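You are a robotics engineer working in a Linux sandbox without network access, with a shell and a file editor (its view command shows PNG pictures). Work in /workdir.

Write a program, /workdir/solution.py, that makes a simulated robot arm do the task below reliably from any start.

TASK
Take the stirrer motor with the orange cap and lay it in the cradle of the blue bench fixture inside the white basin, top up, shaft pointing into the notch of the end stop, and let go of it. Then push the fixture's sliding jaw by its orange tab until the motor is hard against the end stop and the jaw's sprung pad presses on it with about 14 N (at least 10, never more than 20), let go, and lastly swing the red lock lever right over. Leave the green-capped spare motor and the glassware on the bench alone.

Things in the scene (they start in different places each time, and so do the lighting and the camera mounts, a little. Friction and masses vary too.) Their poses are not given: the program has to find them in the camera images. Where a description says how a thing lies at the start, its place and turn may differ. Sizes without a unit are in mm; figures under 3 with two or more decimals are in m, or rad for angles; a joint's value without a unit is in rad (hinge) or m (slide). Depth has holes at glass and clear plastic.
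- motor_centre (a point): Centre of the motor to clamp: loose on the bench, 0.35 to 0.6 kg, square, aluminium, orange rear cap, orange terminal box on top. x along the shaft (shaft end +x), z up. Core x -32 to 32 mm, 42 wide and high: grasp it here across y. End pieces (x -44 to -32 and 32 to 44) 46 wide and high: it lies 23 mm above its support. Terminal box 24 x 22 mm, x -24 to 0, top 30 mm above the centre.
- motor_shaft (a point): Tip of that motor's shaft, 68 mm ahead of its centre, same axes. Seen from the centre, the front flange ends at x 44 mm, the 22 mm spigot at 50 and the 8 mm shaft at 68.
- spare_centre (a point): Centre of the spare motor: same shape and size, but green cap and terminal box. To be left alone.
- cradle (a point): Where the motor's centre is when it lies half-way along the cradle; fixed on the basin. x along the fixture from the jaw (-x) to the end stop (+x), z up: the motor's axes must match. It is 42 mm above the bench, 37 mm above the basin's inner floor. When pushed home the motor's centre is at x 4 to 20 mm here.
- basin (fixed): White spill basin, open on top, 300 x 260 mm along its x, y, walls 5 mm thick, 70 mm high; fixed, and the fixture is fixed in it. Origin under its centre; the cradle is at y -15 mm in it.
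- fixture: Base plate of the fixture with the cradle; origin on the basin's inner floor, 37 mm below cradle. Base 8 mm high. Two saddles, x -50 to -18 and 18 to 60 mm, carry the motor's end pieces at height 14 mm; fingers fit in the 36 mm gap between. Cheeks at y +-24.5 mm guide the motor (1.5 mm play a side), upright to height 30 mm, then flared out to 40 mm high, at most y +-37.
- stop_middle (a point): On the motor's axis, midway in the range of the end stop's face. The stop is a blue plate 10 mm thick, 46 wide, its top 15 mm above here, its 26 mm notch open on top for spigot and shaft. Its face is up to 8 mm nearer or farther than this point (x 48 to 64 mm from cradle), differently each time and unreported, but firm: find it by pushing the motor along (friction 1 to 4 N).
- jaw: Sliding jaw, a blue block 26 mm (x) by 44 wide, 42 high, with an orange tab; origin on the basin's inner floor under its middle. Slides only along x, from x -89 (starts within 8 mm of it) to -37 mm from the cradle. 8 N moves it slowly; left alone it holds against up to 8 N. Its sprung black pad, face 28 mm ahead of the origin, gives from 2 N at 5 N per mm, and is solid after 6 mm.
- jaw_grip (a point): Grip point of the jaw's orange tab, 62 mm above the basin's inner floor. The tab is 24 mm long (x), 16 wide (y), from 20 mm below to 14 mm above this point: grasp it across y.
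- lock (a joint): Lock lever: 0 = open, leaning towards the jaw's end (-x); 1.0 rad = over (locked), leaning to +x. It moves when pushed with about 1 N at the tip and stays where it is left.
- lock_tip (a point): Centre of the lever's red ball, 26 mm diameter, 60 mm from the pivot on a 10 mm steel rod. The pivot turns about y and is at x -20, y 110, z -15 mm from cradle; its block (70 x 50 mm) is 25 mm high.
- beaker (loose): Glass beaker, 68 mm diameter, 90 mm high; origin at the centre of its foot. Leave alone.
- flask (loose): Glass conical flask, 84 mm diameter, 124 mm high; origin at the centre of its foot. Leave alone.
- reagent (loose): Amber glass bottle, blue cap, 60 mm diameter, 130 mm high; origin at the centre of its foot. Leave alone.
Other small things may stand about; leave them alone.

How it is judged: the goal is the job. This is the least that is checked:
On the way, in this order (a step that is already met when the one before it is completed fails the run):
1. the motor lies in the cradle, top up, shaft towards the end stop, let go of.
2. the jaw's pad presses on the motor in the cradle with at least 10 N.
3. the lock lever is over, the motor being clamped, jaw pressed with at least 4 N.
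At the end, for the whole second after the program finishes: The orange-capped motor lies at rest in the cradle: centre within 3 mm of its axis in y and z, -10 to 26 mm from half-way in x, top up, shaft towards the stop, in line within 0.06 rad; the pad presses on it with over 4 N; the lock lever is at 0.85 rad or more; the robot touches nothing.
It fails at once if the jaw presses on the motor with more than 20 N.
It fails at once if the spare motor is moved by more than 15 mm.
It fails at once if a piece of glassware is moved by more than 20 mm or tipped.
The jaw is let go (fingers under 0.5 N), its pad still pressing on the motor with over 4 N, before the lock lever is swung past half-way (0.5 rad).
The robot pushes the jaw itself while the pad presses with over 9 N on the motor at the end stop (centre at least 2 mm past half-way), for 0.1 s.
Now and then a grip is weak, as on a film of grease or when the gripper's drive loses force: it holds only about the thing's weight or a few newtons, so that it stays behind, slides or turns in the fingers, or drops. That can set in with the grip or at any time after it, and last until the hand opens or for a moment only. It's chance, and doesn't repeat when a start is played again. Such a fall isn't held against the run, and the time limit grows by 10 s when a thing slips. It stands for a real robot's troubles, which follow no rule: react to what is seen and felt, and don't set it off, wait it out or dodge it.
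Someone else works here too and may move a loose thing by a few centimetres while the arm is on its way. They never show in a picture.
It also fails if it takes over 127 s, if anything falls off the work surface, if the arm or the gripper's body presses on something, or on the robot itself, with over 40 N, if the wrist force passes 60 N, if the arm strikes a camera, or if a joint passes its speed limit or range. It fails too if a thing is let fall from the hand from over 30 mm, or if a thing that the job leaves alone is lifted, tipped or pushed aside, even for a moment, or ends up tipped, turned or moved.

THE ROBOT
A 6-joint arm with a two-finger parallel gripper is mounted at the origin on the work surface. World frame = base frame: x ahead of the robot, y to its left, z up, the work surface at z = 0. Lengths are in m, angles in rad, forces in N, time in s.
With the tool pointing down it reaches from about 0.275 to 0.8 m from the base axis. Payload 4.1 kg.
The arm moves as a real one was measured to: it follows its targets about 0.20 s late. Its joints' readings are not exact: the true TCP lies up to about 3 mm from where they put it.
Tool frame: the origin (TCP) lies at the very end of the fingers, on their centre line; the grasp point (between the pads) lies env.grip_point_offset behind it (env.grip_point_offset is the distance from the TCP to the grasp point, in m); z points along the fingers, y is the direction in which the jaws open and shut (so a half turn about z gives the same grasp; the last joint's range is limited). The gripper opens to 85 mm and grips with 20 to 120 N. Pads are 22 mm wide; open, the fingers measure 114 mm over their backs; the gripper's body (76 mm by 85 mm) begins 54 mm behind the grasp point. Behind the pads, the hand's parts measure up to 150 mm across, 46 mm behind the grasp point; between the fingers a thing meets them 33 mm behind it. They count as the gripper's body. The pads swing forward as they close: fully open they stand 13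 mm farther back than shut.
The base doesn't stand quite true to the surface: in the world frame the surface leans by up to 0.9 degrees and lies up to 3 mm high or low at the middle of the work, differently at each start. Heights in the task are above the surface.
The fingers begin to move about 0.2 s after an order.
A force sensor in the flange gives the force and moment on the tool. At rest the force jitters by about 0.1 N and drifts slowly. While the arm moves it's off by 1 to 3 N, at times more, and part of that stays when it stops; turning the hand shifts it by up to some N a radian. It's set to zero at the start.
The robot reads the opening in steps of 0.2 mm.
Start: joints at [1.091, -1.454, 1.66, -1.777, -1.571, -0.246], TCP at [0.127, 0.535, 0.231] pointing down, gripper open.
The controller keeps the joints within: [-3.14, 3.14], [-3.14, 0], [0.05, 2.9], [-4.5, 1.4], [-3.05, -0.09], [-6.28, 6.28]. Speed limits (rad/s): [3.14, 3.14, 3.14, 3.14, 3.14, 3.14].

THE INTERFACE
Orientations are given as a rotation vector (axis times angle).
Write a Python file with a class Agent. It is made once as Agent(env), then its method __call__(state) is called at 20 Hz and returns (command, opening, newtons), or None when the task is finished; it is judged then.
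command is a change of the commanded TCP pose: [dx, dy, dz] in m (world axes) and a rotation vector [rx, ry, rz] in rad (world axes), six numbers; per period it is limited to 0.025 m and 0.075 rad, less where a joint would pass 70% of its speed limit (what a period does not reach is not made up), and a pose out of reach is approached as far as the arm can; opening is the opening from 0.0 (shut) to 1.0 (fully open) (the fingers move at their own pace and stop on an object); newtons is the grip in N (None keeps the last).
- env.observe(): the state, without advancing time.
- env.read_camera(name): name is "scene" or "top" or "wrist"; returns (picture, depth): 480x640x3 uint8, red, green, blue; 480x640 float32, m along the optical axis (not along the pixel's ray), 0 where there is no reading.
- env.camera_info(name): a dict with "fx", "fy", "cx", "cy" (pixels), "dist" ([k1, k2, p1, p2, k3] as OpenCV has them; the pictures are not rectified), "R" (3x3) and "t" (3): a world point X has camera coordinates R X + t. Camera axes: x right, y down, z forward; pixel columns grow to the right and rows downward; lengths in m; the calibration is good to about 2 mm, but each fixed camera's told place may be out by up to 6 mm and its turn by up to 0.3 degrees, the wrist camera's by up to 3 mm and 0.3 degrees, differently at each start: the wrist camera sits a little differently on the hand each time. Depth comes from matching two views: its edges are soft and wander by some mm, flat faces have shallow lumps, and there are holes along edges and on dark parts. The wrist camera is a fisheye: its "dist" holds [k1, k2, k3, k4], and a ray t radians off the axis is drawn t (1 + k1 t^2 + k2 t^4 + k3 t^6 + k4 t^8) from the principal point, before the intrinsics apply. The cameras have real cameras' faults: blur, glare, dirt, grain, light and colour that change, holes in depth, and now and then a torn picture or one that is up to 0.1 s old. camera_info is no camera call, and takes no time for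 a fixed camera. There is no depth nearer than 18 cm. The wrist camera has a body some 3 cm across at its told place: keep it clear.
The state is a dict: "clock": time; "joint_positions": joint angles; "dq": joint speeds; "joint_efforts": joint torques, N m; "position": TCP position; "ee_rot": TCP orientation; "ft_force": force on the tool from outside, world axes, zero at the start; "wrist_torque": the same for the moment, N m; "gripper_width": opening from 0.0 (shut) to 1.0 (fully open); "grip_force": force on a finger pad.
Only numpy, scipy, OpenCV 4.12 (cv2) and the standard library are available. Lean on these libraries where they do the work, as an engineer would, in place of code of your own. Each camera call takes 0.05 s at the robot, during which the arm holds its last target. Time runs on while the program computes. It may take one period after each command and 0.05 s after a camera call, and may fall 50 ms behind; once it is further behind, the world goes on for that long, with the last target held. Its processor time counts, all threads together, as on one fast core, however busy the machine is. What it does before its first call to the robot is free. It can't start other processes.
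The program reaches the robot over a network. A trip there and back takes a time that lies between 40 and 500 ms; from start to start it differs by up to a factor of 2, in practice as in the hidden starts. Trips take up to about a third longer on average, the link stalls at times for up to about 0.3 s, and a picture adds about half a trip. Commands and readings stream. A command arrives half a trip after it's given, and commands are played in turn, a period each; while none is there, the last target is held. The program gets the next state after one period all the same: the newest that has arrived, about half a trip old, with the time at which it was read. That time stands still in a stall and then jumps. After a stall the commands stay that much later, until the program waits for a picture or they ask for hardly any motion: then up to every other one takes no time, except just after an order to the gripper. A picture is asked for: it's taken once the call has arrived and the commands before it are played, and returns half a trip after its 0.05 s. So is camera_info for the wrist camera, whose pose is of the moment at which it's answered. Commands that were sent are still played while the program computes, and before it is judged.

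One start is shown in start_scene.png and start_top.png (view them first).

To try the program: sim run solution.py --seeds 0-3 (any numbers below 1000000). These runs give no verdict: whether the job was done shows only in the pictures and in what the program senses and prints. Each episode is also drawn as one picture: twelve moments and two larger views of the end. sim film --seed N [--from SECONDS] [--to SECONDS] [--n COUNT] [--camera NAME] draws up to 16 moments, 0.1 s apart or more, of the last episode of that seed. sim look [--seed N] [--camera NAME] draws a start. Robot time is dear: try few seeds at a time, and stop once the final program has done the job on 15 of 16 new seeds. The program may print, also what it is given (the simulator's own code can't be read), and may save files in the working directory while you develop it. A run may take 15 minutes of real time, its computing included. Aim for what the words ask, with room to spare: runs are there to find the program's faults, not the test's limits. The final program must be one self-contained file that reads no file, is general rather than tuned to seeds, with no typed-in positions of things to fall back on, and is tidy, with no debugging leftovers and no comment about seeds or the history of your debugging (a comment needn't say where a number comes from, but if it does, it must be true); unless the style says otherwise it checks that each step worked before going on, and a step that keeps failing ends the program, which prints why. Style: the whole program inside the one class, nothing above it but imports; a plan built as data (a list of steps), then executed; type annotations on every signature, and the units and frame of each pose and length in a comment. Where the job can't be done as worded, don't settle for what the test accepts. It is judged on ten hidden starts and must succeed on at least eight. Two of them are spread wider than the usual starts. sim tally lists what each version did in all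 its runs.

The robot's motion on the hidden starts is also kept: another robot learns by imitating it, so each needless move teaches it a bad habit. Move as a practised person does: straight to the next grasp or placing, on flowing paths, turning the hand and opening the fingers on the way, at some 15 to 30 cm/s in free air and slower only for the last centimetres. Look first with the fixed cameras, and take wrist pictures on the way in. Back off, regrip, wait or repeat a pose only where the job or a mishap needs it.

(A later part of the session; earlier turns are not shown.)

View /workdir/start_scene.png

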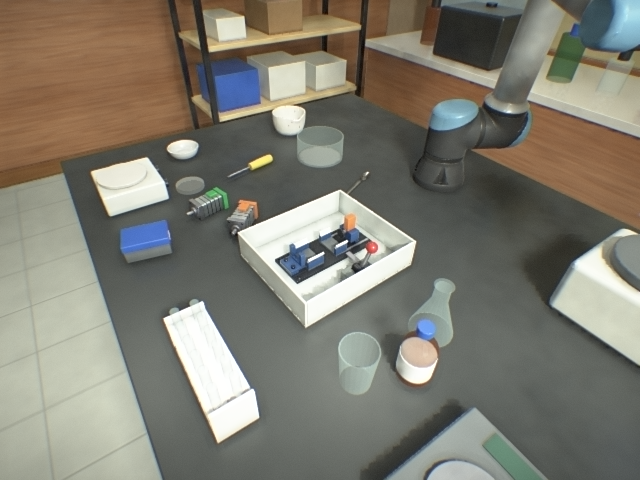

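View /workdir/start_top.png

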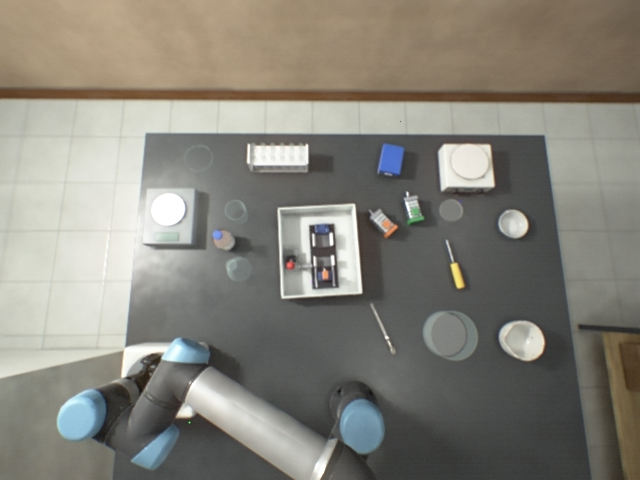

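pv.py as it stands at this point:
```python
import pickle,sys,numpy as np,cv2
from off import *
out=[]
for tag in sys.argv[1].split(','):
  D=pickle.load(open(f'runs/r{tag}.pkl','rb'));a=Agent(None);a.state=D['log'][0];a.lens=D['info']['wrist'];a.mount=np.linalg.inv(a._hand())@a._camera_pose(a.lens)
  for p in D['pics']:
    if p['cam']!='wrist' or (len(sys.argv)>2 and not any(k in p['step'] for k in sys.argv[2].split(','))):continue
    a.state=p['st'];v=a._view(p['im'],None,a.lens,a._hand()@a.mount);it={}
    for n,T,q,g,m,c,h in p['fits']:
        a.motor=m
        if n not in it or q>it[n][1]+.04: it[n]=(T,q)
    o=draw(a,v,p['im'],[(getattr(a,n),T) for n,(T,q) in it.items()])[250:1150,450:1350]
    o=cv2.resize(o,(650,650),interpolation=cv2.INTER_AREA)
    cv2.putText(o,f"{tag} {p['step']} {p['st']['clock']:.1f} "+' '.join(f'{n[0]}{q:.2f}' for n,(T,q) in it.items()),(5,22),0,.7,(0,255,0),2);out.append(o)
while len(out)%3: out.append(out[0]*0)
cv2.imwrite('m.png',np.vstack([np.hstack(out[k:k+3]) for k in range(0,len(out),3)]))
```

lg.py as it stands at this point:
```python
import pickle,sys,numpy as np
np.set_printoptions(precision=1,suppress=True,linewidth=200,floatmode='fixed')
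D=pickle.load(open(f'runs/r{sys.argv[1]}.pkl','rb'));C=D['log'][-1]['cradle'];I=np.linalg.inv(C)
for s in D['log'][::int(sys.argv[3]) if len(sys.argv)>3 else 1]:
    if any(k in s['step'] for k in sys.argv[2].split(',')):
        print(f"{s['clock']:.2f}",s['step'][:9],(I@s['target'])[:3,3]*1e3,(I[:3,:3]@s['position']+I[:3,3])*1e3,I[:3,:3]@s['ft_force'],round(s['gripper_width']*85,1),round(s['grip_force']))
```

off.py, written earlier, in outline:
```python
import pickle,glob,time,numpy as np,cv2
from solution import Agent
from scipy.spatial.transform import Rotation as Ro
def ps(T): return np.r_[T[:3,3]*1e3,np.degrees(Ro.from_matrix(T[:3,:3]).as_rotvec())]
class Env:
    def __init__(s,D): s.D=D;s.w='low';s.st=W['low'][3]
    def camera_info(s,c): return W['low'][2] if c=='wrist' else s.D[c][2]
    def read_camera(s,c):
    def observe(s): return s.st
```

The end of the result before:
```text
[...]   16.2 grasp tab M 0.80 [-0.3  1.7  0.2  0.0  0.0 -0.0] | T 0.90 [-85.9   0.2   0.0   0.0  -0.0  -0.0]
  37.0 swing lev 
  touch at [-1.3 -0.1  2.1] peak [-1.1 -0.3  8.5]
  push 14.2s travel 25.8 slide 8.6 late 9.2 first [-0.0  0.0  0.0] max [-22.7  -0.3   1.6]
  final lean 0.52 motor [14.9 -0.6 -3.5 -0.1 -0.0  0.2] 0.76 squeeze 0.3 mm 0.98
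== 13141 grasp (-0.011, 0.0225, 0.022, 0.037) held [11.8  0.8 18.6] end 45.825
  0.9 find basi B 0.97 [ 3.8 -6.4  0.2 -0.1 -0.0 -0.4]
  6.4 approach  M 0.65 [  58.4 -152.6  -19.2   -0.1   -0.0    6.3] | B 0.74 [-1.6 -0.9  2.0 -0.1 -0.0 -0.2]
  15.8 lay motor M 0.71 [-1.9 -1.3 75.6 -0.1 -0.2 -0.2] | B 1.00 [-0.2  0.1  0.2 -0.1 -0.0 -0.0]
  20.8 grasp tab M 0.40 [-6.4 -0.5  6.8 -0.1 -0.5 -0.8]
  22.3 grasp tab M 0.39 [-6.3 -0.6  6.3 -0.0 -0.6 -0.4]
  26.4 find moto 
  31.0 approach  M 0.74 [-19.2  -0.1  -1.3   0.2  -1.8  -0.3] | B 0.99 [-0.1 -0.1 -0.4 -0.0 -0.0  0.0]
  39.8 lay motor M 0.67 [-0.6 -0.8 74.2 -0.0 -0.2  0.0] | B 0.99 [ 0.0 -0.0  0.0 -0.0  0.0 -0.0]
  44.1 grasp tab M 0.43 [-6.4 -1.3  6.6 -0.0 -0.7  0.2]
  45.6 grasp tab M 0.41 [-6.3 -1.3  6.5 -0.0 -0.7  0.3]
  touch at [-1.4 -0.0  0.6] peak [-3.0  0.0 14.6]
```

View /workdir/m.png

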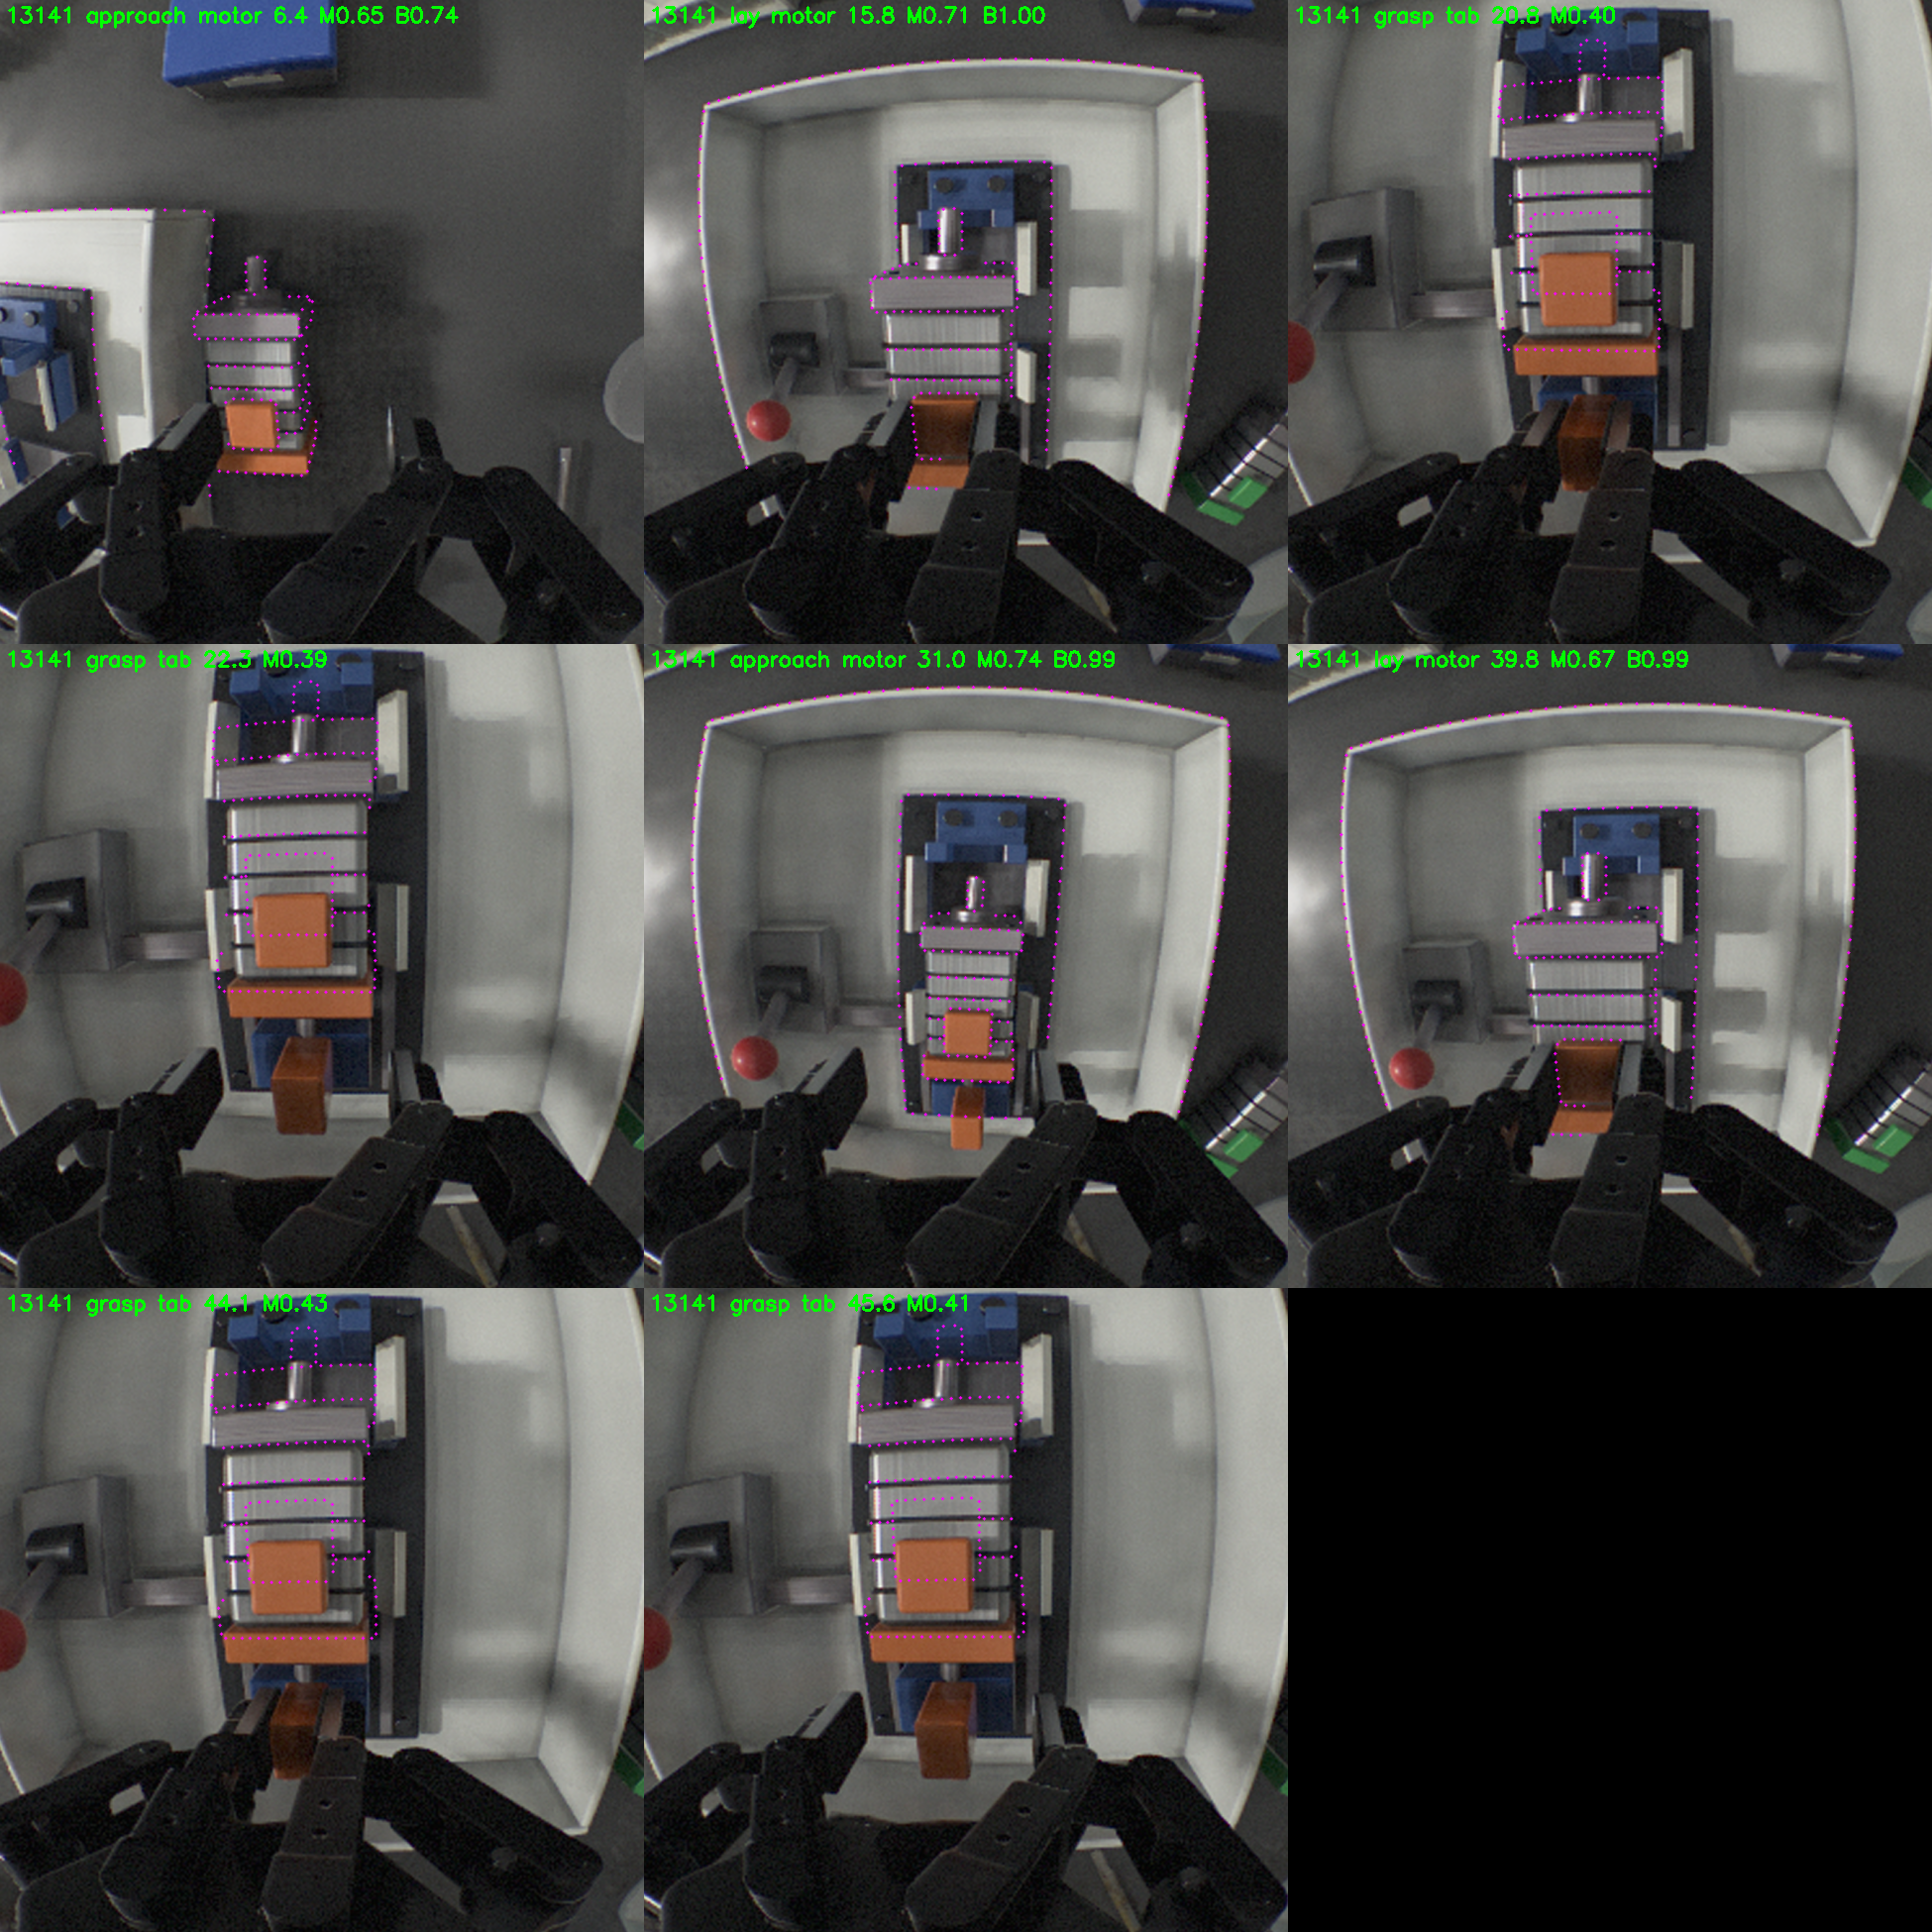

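```bash
cd /workdir; python3 pv.py 15478,10935 approach,lay,tab; python3 lg.py 15478 motor,push 4
```

View /workdir/m.png

```text
0.00 approach  [-375.4  369.1  182.5] [-375.4  369.4  182.5] [0.0 0.0 0.0] 85.0 0
1.20 approach  [-369.7  352.0  181.4] [-375.4  369.4  182.5] [-0.2  0.1 -0.0] 85.0 0
1.43 approach  [-353.7  303.8  178.2] [-375.4  369.4  182.5] [0.0 0.0 0.1] 85.0 0
1.55 approach  [-336.4  251.4  174.7] [-375.3  368.9  182.5] [0.2 0.5 0.2] 85.0 0
1.85 approach  [-319.0  198.9  171.2] [-366.9  344.5  180.9] [-0.1  1.7  1.3] 57.0 0
1.98 approach  [-301.6  146.5  167.7] [-357.3  316.7  179.3] [-0.9  0.7  0.4] 57.0 0
2.25 approach  [-284.3   94.0  164.2] [-334.5  249.5  175.1] [ 0.1  0.6 -0.5] 57.0 0
2.42 approach  [-266.9   41.6  160.7] [-320.0  205.9  172.1] [-1.6 -0.7  0.7] 57.0 0
2.63 approach  [-249.5  -10.8  157.2] [-301.2  149.2  168.2] [-2.0  0.1  0.5] 57.0 0
2.85 approach  [-232.2  -63.3  153.7] [-282.4   92.5  164.3] [-2.1 -0.4  0.2] 57.0 0
3.02 approach  [-214.8 -115.7  150.3] [-267.2   46.8  161.2] [-2.8 -0.7  0.2] 57.0 0
3.19 approach  [-197.4 -168.2  146.8] [-252.7    3.3  158.2] [-3.0 -0.5 -0.9] 57.0 0
3.44 approach  [-180.1 -220.6  143.3] [-231.1  -62.1  153.9] [-4.1 -0.5  1.1] 57.0 0
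3.61 approach  [-162.7 -273.0  139.8] [-216.7 -105.7  151.0] [-4.4  0.3 -1.1] 57.0 0
3.84 approach  [-145.3 -325.5  136.3] [-196.5 -166.8  147.1] [-5.2  0.6 -0.2] 57.0 0
4.05 approach  [-128.0 -377.9  132.8] [-178.9 -220.5  143.6] [-5.4  1.1  0.2] 57.0 0
4.18 approach  [-110.6 -430.4  129.3] [-167.6 -254.6  141.4] [-6.1  0.2 -0.0] 57.0 0
4.35 approach  [ -93.3 -482.5  125.6] [-153.3 -298.1  138.6] [-6.0  0.6  0.5] 57.0 0
4.64 approach  [ -81.6 -517.8  106.0] [-128.1 -374.6  133.6] [-6.0  0.7  0.3] 57.0 0
4.83 approach  [ -80.2 -522.1   65.1] [-112.2 -422.8  130.5] [-7.1  1.9 -0.3] 57.0 0
5.05 approach  [ -80.2 -522.1   39.7] [ -93.4 -480.2  124.8] [-8.5  1.2  0.5] 57.0 0
5.25 approach  [ -80.2 -522.1   38.2] [ -83.1 -512.5  102.8] [-7.7  1.4 -0.1] 57.0 0
5.45 approach  [ -80.2 -522.1   38.2] [ -80.5 -520.9   66.4] [-7.7  1.2 -0.4] 57.0 0
5.64 approach  [ -80.2 -522.1   38.2] [ -80.3 -521.9   44.4] [-7.6  1.6 -0.5] 57.0 0
6.47 grasp mot [ -82.3 -524.3   35.0] [ -80.2 -522.1   38.2] [-8.1  1.8  0.4] 57.0 0
6.67 grasp mot [ -83.5 -525.5   13.7] [ -80.2 -522.1   38.2] [-8.3  1.6  0.7] 57.0 0
6.86 grasp mot [ -83.5 -525.5   -9.9] [ -80.6 -522.5   37.8] [-7.5  2.3  0.5] 57.0 0
7.08 grasp mot [ -83.5 -525.5  -24.6] [ -82.6 -524.9   27.6] [-8.2  1.8  1.1] 57.0 0
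7.29 grasp mot [ -83.5 -525.5  -24.6] [ -83.3 -525.5    6.3] [-8.1  1.0  0.4] 57.0 0
7.47 grasp mot [ -83.5 -525.5  -24.6] [ -83.4 -525.6  -11.9] [-8.0  1.7  0.7] 57.0 0
7.68 grasp mot [ -83.5 -525.5  -24.6] [ -83.6 -525.5  -22.7] [-7.8  1.2  0.4] 55.6 0
7.87 carry mot [ -83.5 -525.5  -23.0] [ -83.3 -525.8  -23.7] [-10.1   3.9   9.8] 41.2 39
8.07 carry mot [ -83.5 -525.5    3.8] [ -83.2 -525.9  -23.7] [-10.2   3.7  11.6] 41.2 40
8.28 carry mot [ -82.8 -521.1   46.8] [ -83.2 -525.9  -23.6] [-8.4  2.1  7.3] 41.2 39
8.49 carry mot [ -77.1 -484.6   65.0] [ -83.9 -525.1  -17.3] [-7.6  1.8 -7.6] 41.2 38
8.68 carry mot [ -68.7 -430.6   65.3] [ -83.5 -525.4   10.7] [-7.8  1.5 -6.5] 41.2 38
8.88 carry mot [ -60.3 -376.3   65.3] [ -82.3 -517.9   43.1] [-8.5 -0.5 -5.3] 41.2 38
9.03 carry mot [ -51.9 -322.0   65.3] [ -78.4 -494.5   58.5] [-8.1  0.0 -5.2] 41.2 38
9.27 carry mot [ -43.4 -267.7   65.3] [ -69.2 -437.1   64.2] [-7.9  1.4 -6.1] 41.2 38
9.47 carry mot [ -35.0 -213.4   65.4] [ -60.8 -383.4   64.8] [-8.0  1.5 -6.0] 41.2 38
9.68 carry mot [ -26.6 -159.2   65.4] [ -51.8 -325.1   64.9] [-7.3  1.2 -5.4] 41.2 38
9.87 carry mot [ -18.1 -104.9   65.4] [ -44.8 -279.3   64.9] [-7.3  0.9 -5.4] 41.2 38
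10.07 carry mot [ -9.7 -50.6  65.4] [ -36.6 -226.9   64.8] [-7.0  0.5 -5.4] 41.2 38
10.28 carry mot [-2.0 -0.8 65.4] [ -27.9 -171.2   64.9] [-6.8 -0.0 -5.3] 41.2 38
10.46 carry mot [ 0.8 17.0 65.4] [ -20.5 -123.9   64.9] [-7.2  0.7 -5.3] 41.2 38
10.66 lay motor [ 0.8 17.2 65.4] [-12.1 -69.7  64.9] [-7.9  0.3 -5.4] 41.2 38
10.89 lay motor [ 0.8 17.2 65.4] [ -3.4 -12.0  64.9] [-7.2  2.2 -5.8] 41.2 38
11.08 lay motor [ 0.8 17.2 65.4] [-0.3 11.2 64.8] [-7.8  1.6 -5.0] 41.2 38
12.11 lay motor [ 1.4  8.9 52.4] [ 0.5 17.2 64.8] [-7.4  0.0 -5.7] 41.2 38
12.30 lay motor [ 2.1 -2.3 30.6] [ 0.5 17.2 64.8] [-7.2  0.5 -5.6] 41.2 38
12.48 lay motor [ 2.2 -2.7 18.3] [ 1.0 16.0 63.0] [-7.2  1.7 -4.3] 41.2 38
12.69 lay motor [ 2.2 -2.7  6.7] [ 2.2  6.9 47.4] [-8.2  1.3 -5.0] 41.2 38
12.91 lay motor [ 2.2 -2.7 -4.4] [ 1.9 -1.0 28.4] [-8.0  0.6 -6.6] 41.2 38
13.10 lay motor [ 2.2 -2.7 -6.3] [ 1.8 -2.5 16.7] [-8.5  1.3 -6.4] 41.2 38
13.30 lay motor [ 2.2 -2.7 -6.3] [ 1.8 -2.7  6.0] [-8.0  1.5 -6.0] 41.2 38
13.52 lay motor [ 2.2 -2.7 -1.3] [ 3.2 -2.6 -1.3] [-4.7  2.4 16.2] 41.2 40
13.68 lay motor [ 2.2 -2.7 -1.3] [ 3.9 -2.7 -3.2] [-3.1  1.8 16.3] 41.2 40
16.12 push jaw [-82.6  -2.7  13.0] [-84.8  -1.7  13.3] [-4.7 11.8  1.3] 14.9 62
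16.28 push jaw [-79.4  -2.6  13.0] [-84.8  -1.7  13.3] [-4.7 11.6  1.2] 14.9 62
16.44 push jaw [-76.2  -2.5  13.1] [-84.7  -1.7  13.2] [-8.9 11.5  4.8] 14.9 62
16.69 push jaw [-73.0  -2.4  13.1] [-82.5  -1.7  13.2] [-15.9  10.4   9.6] 14.9 63
16.85 push jaw [-70.0  -2.3  13.2] [-80.7  -1.7  13.2] [-16.3  10.1   9.2] 14.9 63
17.05 push jaw [-68.4  -2.2  13.3] [-77.8  -1.7  13.3] [-16.4   8.9   9.3] 14.9 63
17.32 push jaw [-67.8  -2.1  13.4] [-73.6  -1.7  13.3] [-16.4   7.5   7.8] 14.9 63
17.52 push jaw [-67.5  -2.1  13.5] [-70.8  -1.7  13.3] [-15.9   6.6   6.7] 14.9 63
17.69 push jaw [-66.6  -2.0  13.6] [-69.3  -1.7  13.3] [-15.7   6.5   5.5] 14.9 63
17.91 push jaw [-65.8  -2.0  13.6] [-68.5  -1.6  13.4] [-15.5   5.8   4.8] 14.9 62
18.10 push jaw [-65.3  -1.9  13.7] [-68.0  -1.6  13.4] [-15.6   5.2   3.9] 14.9 62
18.32 push jaw [-64.5  -1.9  13.7] [-67.2  -1.6  13.4] [-17.1   4.4   4.4] 14.9 62
18.48 push jaw [-63.9  -1.9  13.8] [-66.6  -1.6  13.4] [-17.2   4.0   3.7] 14.9 62
18.68 push jaw [-63.3  -1.9  13.8] [-66.0  -1.6  13.4] [-16.9   3.6   3.2] 14.9 62
18.93 push jaw [-62.5  -1.8  13.8] [-65.2  -1.6  13.4] [-16.8   3.1   2.6] 14.9 62
19.11 push jaw [-61.9  -1.8  13.9] [-64.6  -1.6  13.4] [-17.1   2.6   2.0] 14.9 62
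19.31 push jaw [-61.3  -1.8  13.9] [-64.0  -1.6  13.4] [-16.6   2.3   1.7] 14.9 62
19.52 push jaw [-60.6  -1.8  13.9] [-63.3  -1.6  13.4] [-16.8   2.2   1.4] 14.9 62
19.72 push jaw [-60.0  -1.8  13.9] [-62.7  -1.6  13.4] [-17.2   2.4   1.2] 14.9 62
19.88 push jaw [-59.5  -1.8  14.0] [-62.2  -1.6  13.4] [-16.9   2.1   0.8] 14.9 62
20.02 push jaw [-59.0  -1.8  14.0] [-61.7  -1.6  13.5] [-17.1   2.2   0.5] 14.9 62
20.23 push jaw [-58.3  -1.8  14.0] [-61.0  -1.6  13.5] [-16.9   2.2   0.8] 14.9 62
20.51 push jaw [-57.6  -1.8  14.0] [-60.3  -1.6  13.5] [-16.7   2.0   0.2] 14.9 62
20.71 push jaw [-57.0  -1.8  14.0] [-59.7  -1.6  13.5] [-16.9   1.6   0.3] 14.9 62
20.93 push jaw [-56.4  -1.8  14.0] [-59.1  -1.6  13.5] [-17.1   1.4   0.4] 14.9 62
21.12 push jaw [-55.7  -1.8  14.0] [-58.4  -1.6  13.5] [-17.0   1.5   0.3] 14.9 62
21.28 push jaw [-55.2  -1.8  14.0] [-57.9  -1.6  13.5] [-16.7   1.5   0.1] 14.9 62
21.46 push jaw [-54.7  -1.8  14.0] [-57.4  -1.6  13.5] [-17.1   1.8   0.4] 14.9 62
21.69 push jaw [-53.9  -1.8  14.0] [-56.6  -1.6  13.5] [-16.9   1.8   0.3] 14.9 62
21.85 push jaw [-53.5  -1.8  14.0] [-56.2  -1.6  13.5] [-16.8   1.6   0.2] 14.9 62
22.12 push jaw [-52.7  -1.8  14.0] [-55.4  -1.7  13.5] [-16.9   1.6  -0.1] 14.9 62
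22.28 push jaw [-52.2  -1.8  14.1] [-54.9  -1.7  13.5] [-16.8   1.3   0.0] 14.9 62
22.52 push jaw [-51.8  -1.8  14.1] [-54.5  -1.7  13.5] [-17.2   1.2   0.1] 14.9 62
22.68 push jaw [-51.3  -1.8  14.1] [-54.0  -1.7  13.5] [-16.9   1.5   0.2] 14.9 62
22.91 push jaw [-50.5  -1.8  14.1] [-53.2  -1.7  13.5] [-18.1   1.4   1.2] 14.9 62
23.11 push jaw [-50.4  -1.8  14.1] [-52.8  -1.7  13.5] [-20.5   1.4   2.6] 14.9 62
23.29 push jaw [-50.3  -1.8  14.1] [-52.3  -1.7  13.5] [-22.2   0.9   3.9] 14.9 62
23.50 push jaw [-50.3  -1.8  14.2] [-51.9  -1.7  13.5] [-24.5   0.9   5.0] 14.9 62
23.73 push jaw [-50.2  -1.8  14.2] [-51.8  -1.7  13.5] [-24.9   0.7   4.8] 14.9 62
23.83 push jaw [-50.1  -1.8  14.3] [-51.8  -1.7  13.5] [-24.9   0.4   4.9] 14.9 62
24.10 push jaw [-50.0  -1.8  14.3] [-51.7  -1.7  13.5] [-25.4   0.4   4.4] 14.9 62
24.32 push jaw [-49.9  -1.8  14.4] [-51.7  -1.7  13.5] [-25.2   0.9   4.0] 14.9 62
24.48 push jaw [-49.9  -1.8  14.4] [-51.6  -1.7  13.5] [-25.5   0.4   3.3] 14.9 62
24.70 push jaw [-49.8  -1.8  14.5] [-51.6  -1.7  13.5] [-25.7   0.7   3.0] 14.9 62
24.88 push jaw [-49.7  -1.8  14.5] [-51.5  -1.7  13.5] [-25.9   0.6   2.6] 14.9 62
25.12 push jaw [-49.6  -1.8  14.5] [-51.5  -1.7  13.5] [-26.2   0.6   2.2] 14.9 62
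25.26 push jaw [-49.5  -1.8  14.6] [-51.5  -1.7  13.6] [-26.1   0.5   2.3] 14.9 62
25.52 push jaw [-49.5  -1.8  14.6] [-51.4  -1.7  13.6] [-26.3   0.6   1.9] 14.9 62
25.73 push jaw [-49.4  -1.8  14.6] [-51.4  -1.7  13.6] [-26.5   0.7   1.9] 14.9 62
25.91 push jaw [-49.3  -1.9  14.6] [-51.3  -1.7  13.6] [-26.7   0.5   1.5] 14.9 62
26.02 push jaw [-49.2  -1.9  14.7] [-51.3  -1.8  13.6] [-26.9   0.6   1.4] 14.9 62
26.32 push jaw [-49.1  -1.9  14.7] [-51.2  -1.8  13.6] [-27.0   0.6   1.5] 14.9 62
26.52 push jaw [-49.1  -1.9  14.7] [-51.1  -1.8  13.6] [-27.3   0.6   1.4] 14.9 62
26.70 push jaw [-49.0  -1.9  14.7] [-51.1  -1.8  13.6] [-27.7   0.5   1.3] 14.9 62
26.80 push jaw [-48.9  -1.9  14.7] [-51.1  -1.8  13.6] [-28.0   0.4   1.4] 14.9 62
27.09 push jaw [-48.8  -1.9  14.8] [-51.0  -1.8  13.6] [-28.2   0.6   1.1] 14.9 62
27.32 push jaw [-48.7  -1.9  14.8] [-50.9  -1.8  13.6] [-28.4   0.5   1.2] 14.9 62
27.51 push jaw [-48.7  -1.9  14.8] [-50.9  -1.8  13.6] [-28.6   0.5   1.2] 14.9 62
27.72 push jaw [-48.6  -1.9  14.8] [-50.8  -1.8  13.6] [-29.0   0.7   1.0] 14.9 62
27.86 push jaw [-48.6  -1.9  14.8] [-50.8  -1.8  13.6] [-29.2   0.6   1.2] 14.9 62
28.12 push jaw [-48.6  -1.9  14.8] [-50.7  -1.8  13.6] [-29.5   0.6   1.0] 14.9 62
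```

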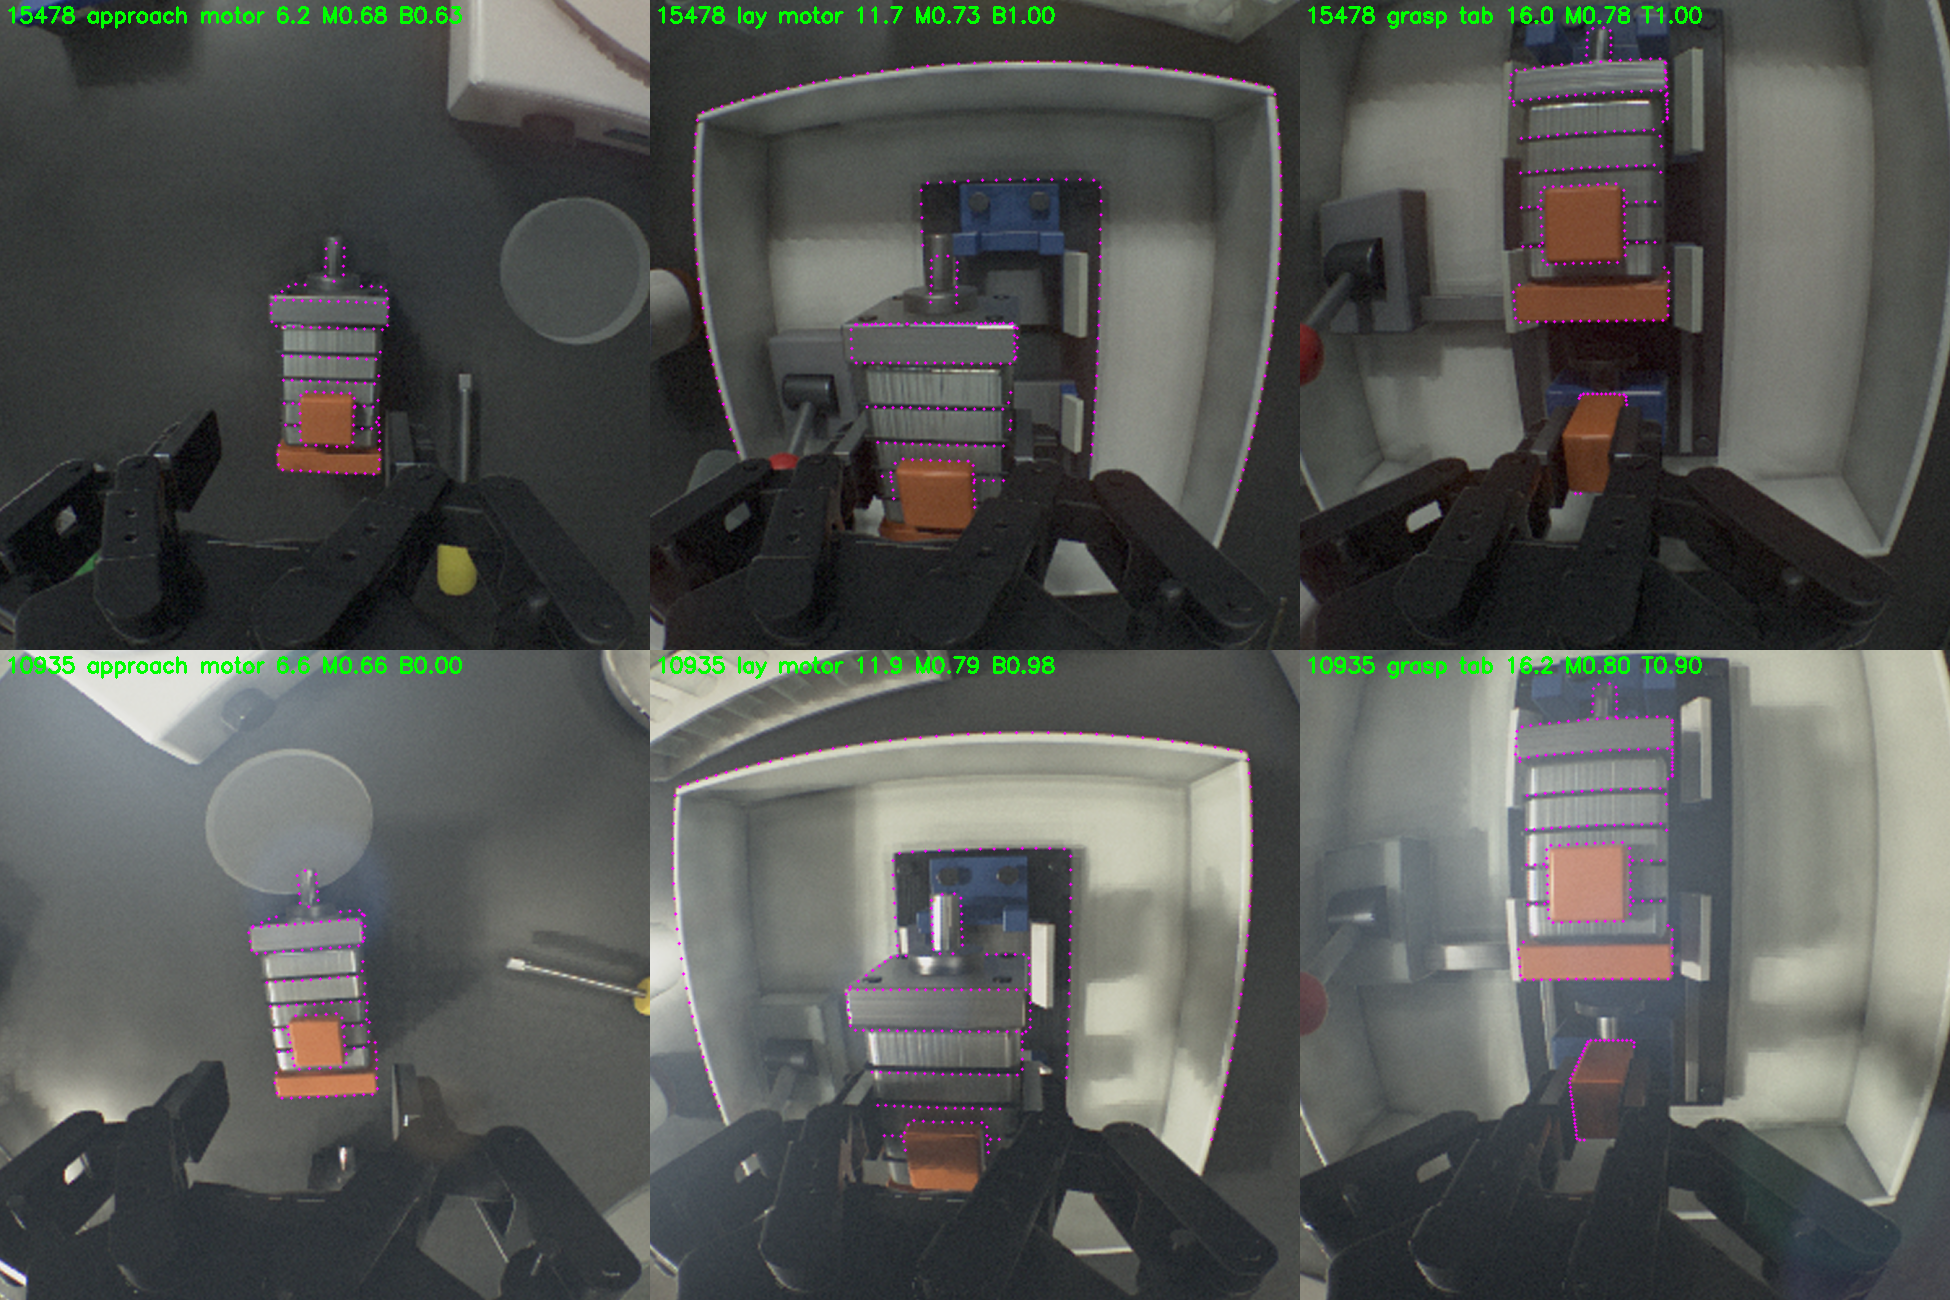

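```bash
cd /workdir; cat > ih.py <<'E'
import pickle,sys
from off import *
out=[]
def load(tag,step,k=0):
    D=pickle.load(open(f'runs/r{tag}.pkl','rb'));a=Agent(None);a.state=D['log'][0];a.lens=D['info']['wrist'];a.mount=np.linalg.inv(a._hand())@a._camera_pose(a.lens)
    p=[p for p in D['pics'] if step in p['step']][k];a.state=p['st'];v=a._view(p['im'],None,a.lens,a._hand()@a.mount)
    if p['fits']: a.motor,a.cradle,a.held=p['fits'][0][4:7]
    return D,a,p,v
if __name__=='__main__':
  for tag in ['15478','10935']:
    D,a,p,v=load(tag,'lay');im=np.clip(p['im']*(2.0 if tag=='15478' else 1.3),0,255).astype('u1')
    E=v.hand@a.held;T=p['fits'][0][1];print(ps(np.linalg.inv(E)@T),ps(np.linalg.inv(E)@p['fits'][0][3]))
    for P in (None,E@a._frame((0,(np.linalg.inv(E)@T)[1,3],0)),T):
        o=cv2.resize(im[...,::-1],None,fx=5,fy=5,interpolation=cv2.INTER_CUBIC)
        if P is not None:
          for u in a._project(v,a._apply(P,a._edges(v,a.MOTOR,P)[0])): cv2.circle(o,tuple(np.int32(np.round(u*5+2))),2,(255,0,255),-1)
        out.append(o[900:1750,1100:1740])
  cv2.imwrite('m.png',np.vstack([np.hstack(out[:3]),np.hstack(out[3:])]))
E
python3 ih.py
```

View /workdir/m.png

```text
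[ 3.19  1.71  5.57 -0.    0.09  0.01] [ 1.5  1.5  3.   0.  -0.   0. ]
[ 0.49 -1.4   0.68  0.   -0.53 -0.  ] [0. 0. 0. 0. 0. 0.]
```

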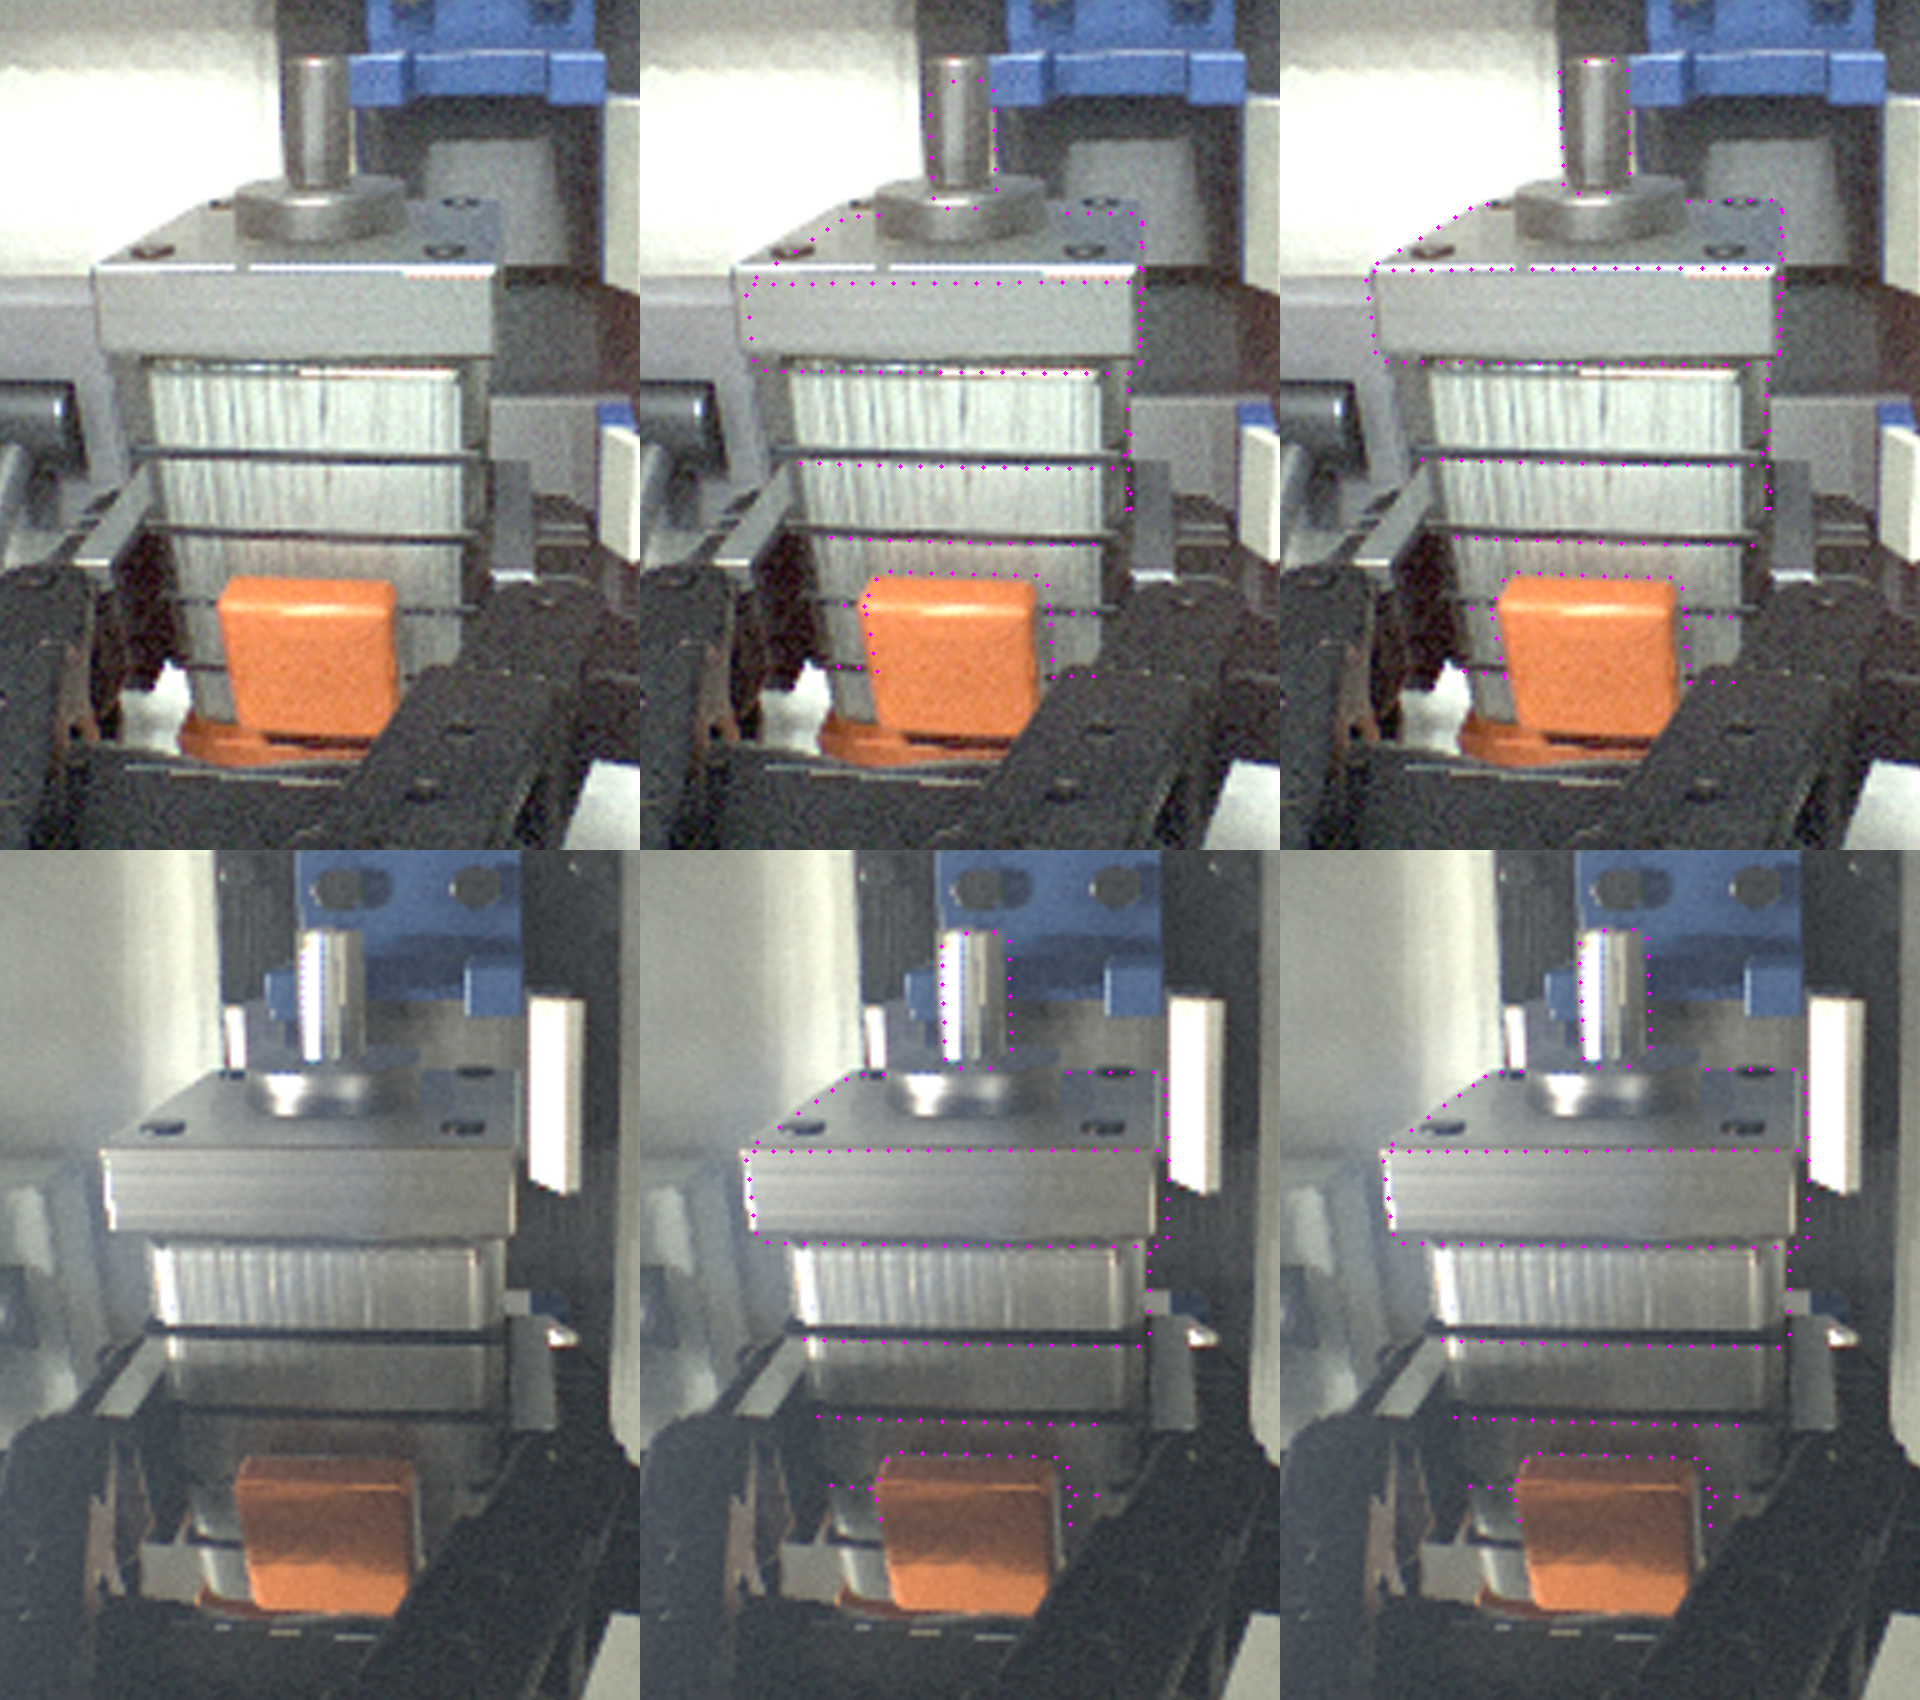

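```bash
cd /workdir; cat > cal.py <<'E'
from ih import *
out=[]
for tag,k in [('15478',0),('10935',0),('13141',0)]:
    D,a,p,v=load(tag,'grasp tab',k)
    a.cradle=a._sight_cradle(v)[0] if 0 else a.cradle
    c2,q=a._sight_cradle(v);print('recradle',ps(np.linalg.inv(a.cradle)@c2),q)
    g=a._search(v,a.MOTOR,c2,.001,{0:.025,1:.003})[0];m,q=a._align(v,a.MOTOR,g,(.005,.003,1e-5,1e-4,1e-4,.03));print(ps(np.linalg.inv(c2)@m),q)
    def prof(plane,P):
        u=a._project(v,a._apply(m,P));return a._sample(v.planes[plane],u).mean(0)
    xs=np.arange(-50,72,.1)
    def line(plane,z,ys,name,ext):
        P=np.stack([np.c_[xs,np.full_like(xs,y),np.full_like(xs,z)] for y in ys])/1e3;f=cv2.GaussianBlur(prof(plane,P)[None],(0,0),3)[0];d=np.gradient(f)
        from scipy.signal import find_peaks
        if ext: print(name,xs[find_peaks(-f,prominence=.05)[0]])
        else: print(name,[(round(xs[i],1),int(np.sign(d[i]))) for i in find_peaks(abs(d),prominence=.3*abs(d).max())[0]])
    line(0,21,[-16,-15,-14,14,15,16],'bands',1);line(0,21,[-16,-15,-14,14,15,16],'bandedges',0);line(0,23,np.arange(-15,15),'flange',0);line(1,23,[-19,-17,17,19],'cap',0);line(1,30,np.arange(-6,6),'box',0)
    ys=np.arange(-30,30,.1)
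    for plane,z,X,name in[(1,30,np.arange(-20,-4),'boxy'),(1,23,np.arange(-42,-34),'capy'),(0,23,np.arange(34,42),'flangey')]:
        P=np.stack([np.c_[np.full_like(ys,x),ys,np.full_like(ys,z)] for x in X])/1e3;d=np.gradient(cv2.GaussianBlur(prof(plane,P)[None],(0,0),3)[0])
        from scipy.signal import find_peaks
        print(name,[(round(ys[i],1),int(np.sign(d[i]))) for i in find_peaks(abs(d),prominence=.3*abs(d).max())[0]])
E
python3 cal.py | sed 's/np.float64//g'
```

```text
recradle [ 0.25  0.08 -0.19  0.01  0.02  0.01] 0.919431279620853
[ 2.28  0.6   0.    0.   -0.    0.4 ] 0.751412429378531
bands [-31.  -18.5  -6.4   5.6  17.7  30.9  38.6  42.3  52.6]
bandedges [((-44.5), 1), ((-32.1), -1), ((-29.2), 1), ((-19.4), -1), ((-17.8), 1), ((6.5), 1), ((16.8), -1), ((28.3), 1), ((29.4), -1), ((33.1), 1), ((44.7), -1)]
flange [((-44.0), 1), ((-32.6), -1), ((4.5), -1), ((6.1), 1), ((16.4), -1), ((18.1), 1), ((27.7), 1), ((28.9), -1), ((32.5), 1), ((43.8), -1)]
cap [((-44.3), 1), ((-32.3), -1), ((29.3), -1), ((63.3), 1)]
box [((-42.5), 1), ((-31.6), -1), ((-24.0), 1), ((-0.5), -1), ((26.5), 1)]
boxy [((-11.3), 1), ((10.1), -1)]
capy [((-23.2), 1), ((22.6), -1)]
flangey [((-25.6), -1), ((-23.2), 1), ((21.9), -1), ((23.4), 1)]
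recradle [ 0.19  0.37 -0.04  0.07  0.04  0.06] 0.9146919431279621
[-0.5   1.29  0.    0.    0.   -0.07] 0.8033707865168539
bands [-31.6 -18.4  -6.5   5.7  17.9  31.   54.5  68.1]
bandedges [((-44.4), 1), ((-33.1), -1), ((-29.3), 1), ((-24.9), -1), ((-19.5), -1), ((-17.6), 1), ((-5.3), 1), ((4.9), -1), ((6.6), 1), ((16.8), -1), ((18.9), 1), ((28.8), -1), ((32.7), 1), ((44.3), -1), ((70.8), 1)]
flange [((-44.0), 1), ((-32.9), -1), ((-29.0), 1), ((4.6), -1), ((6.5), 1), ((16.4), -1), ((18.5), 1), ((28.3), -1), ((32.2), 1), ((43.5), -1), ((71.2), 1)]
cap [((-44.3), 1), ((-32.5), -1)]
box [((-42.3), 1), ((-31.6), -1), ((-24.0), 1), ((-0.7), -1)]
boxy [((-11.2), 1), ((9.2), -1), ((10.6), -1), ((16.0), 1), ((16.9), -1)]
capy [((-23.0), 1), ((23.0), -1)]
flangey [((-25.5), -1), ((-23.0), 1), ((23.4), 1), ((25.7), -1)]
recradle [ 0.5   0.3  -0.58  0.19 -0.    0.14] 0.919431279620853
[-19.2   -0.1   -0.     0.    -0.    -0.16] 0.8757396449704142
bands [-30.1 -18.1  -6.1   5.9  17.9  31.4  62.2]
bandedges [((-43.8), 1), ((-32.7), -1), ((-28.6), 1), ((-19.0), -1), ((-17.1), 1), ((-7.3), -1), ((-5.2), 1), ((4.9), -1), ((6.9), 1), ((16.8), -1), ((18.9), 1), ((28.8), -1), ((32.7), 1), ((43.9), -1)]
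flange [((-43.0), 1), ((-32.2), -1), ((-28.1), 1), ((0.0), 1), ((5.0), -1), ((6.9), 1), ((16.8), -1), ((18.7), 1), ((28.4), -1), ((32.3), 1)]
cap [((-43.1), 1), ((-31.9), -1), ((5.9), -1), ((16.6), 1), ((17.5), -1)]
box [((-47.3), -1), ((-40.3), 1), ((-29.8), -1), ((-23.4), 1), ((-0.1), -1), ((17.4), -1)]
boxy [((-11.3), 1), ((10.5), -1)]
capy [((-22.6), 1), ((22.5), -1)]
flangey [((-24.5), -1), ((-23.0), 1), ((22.1), 1), ((23.1), -1), ((24.4), 1), ((27.0), -1)]
```

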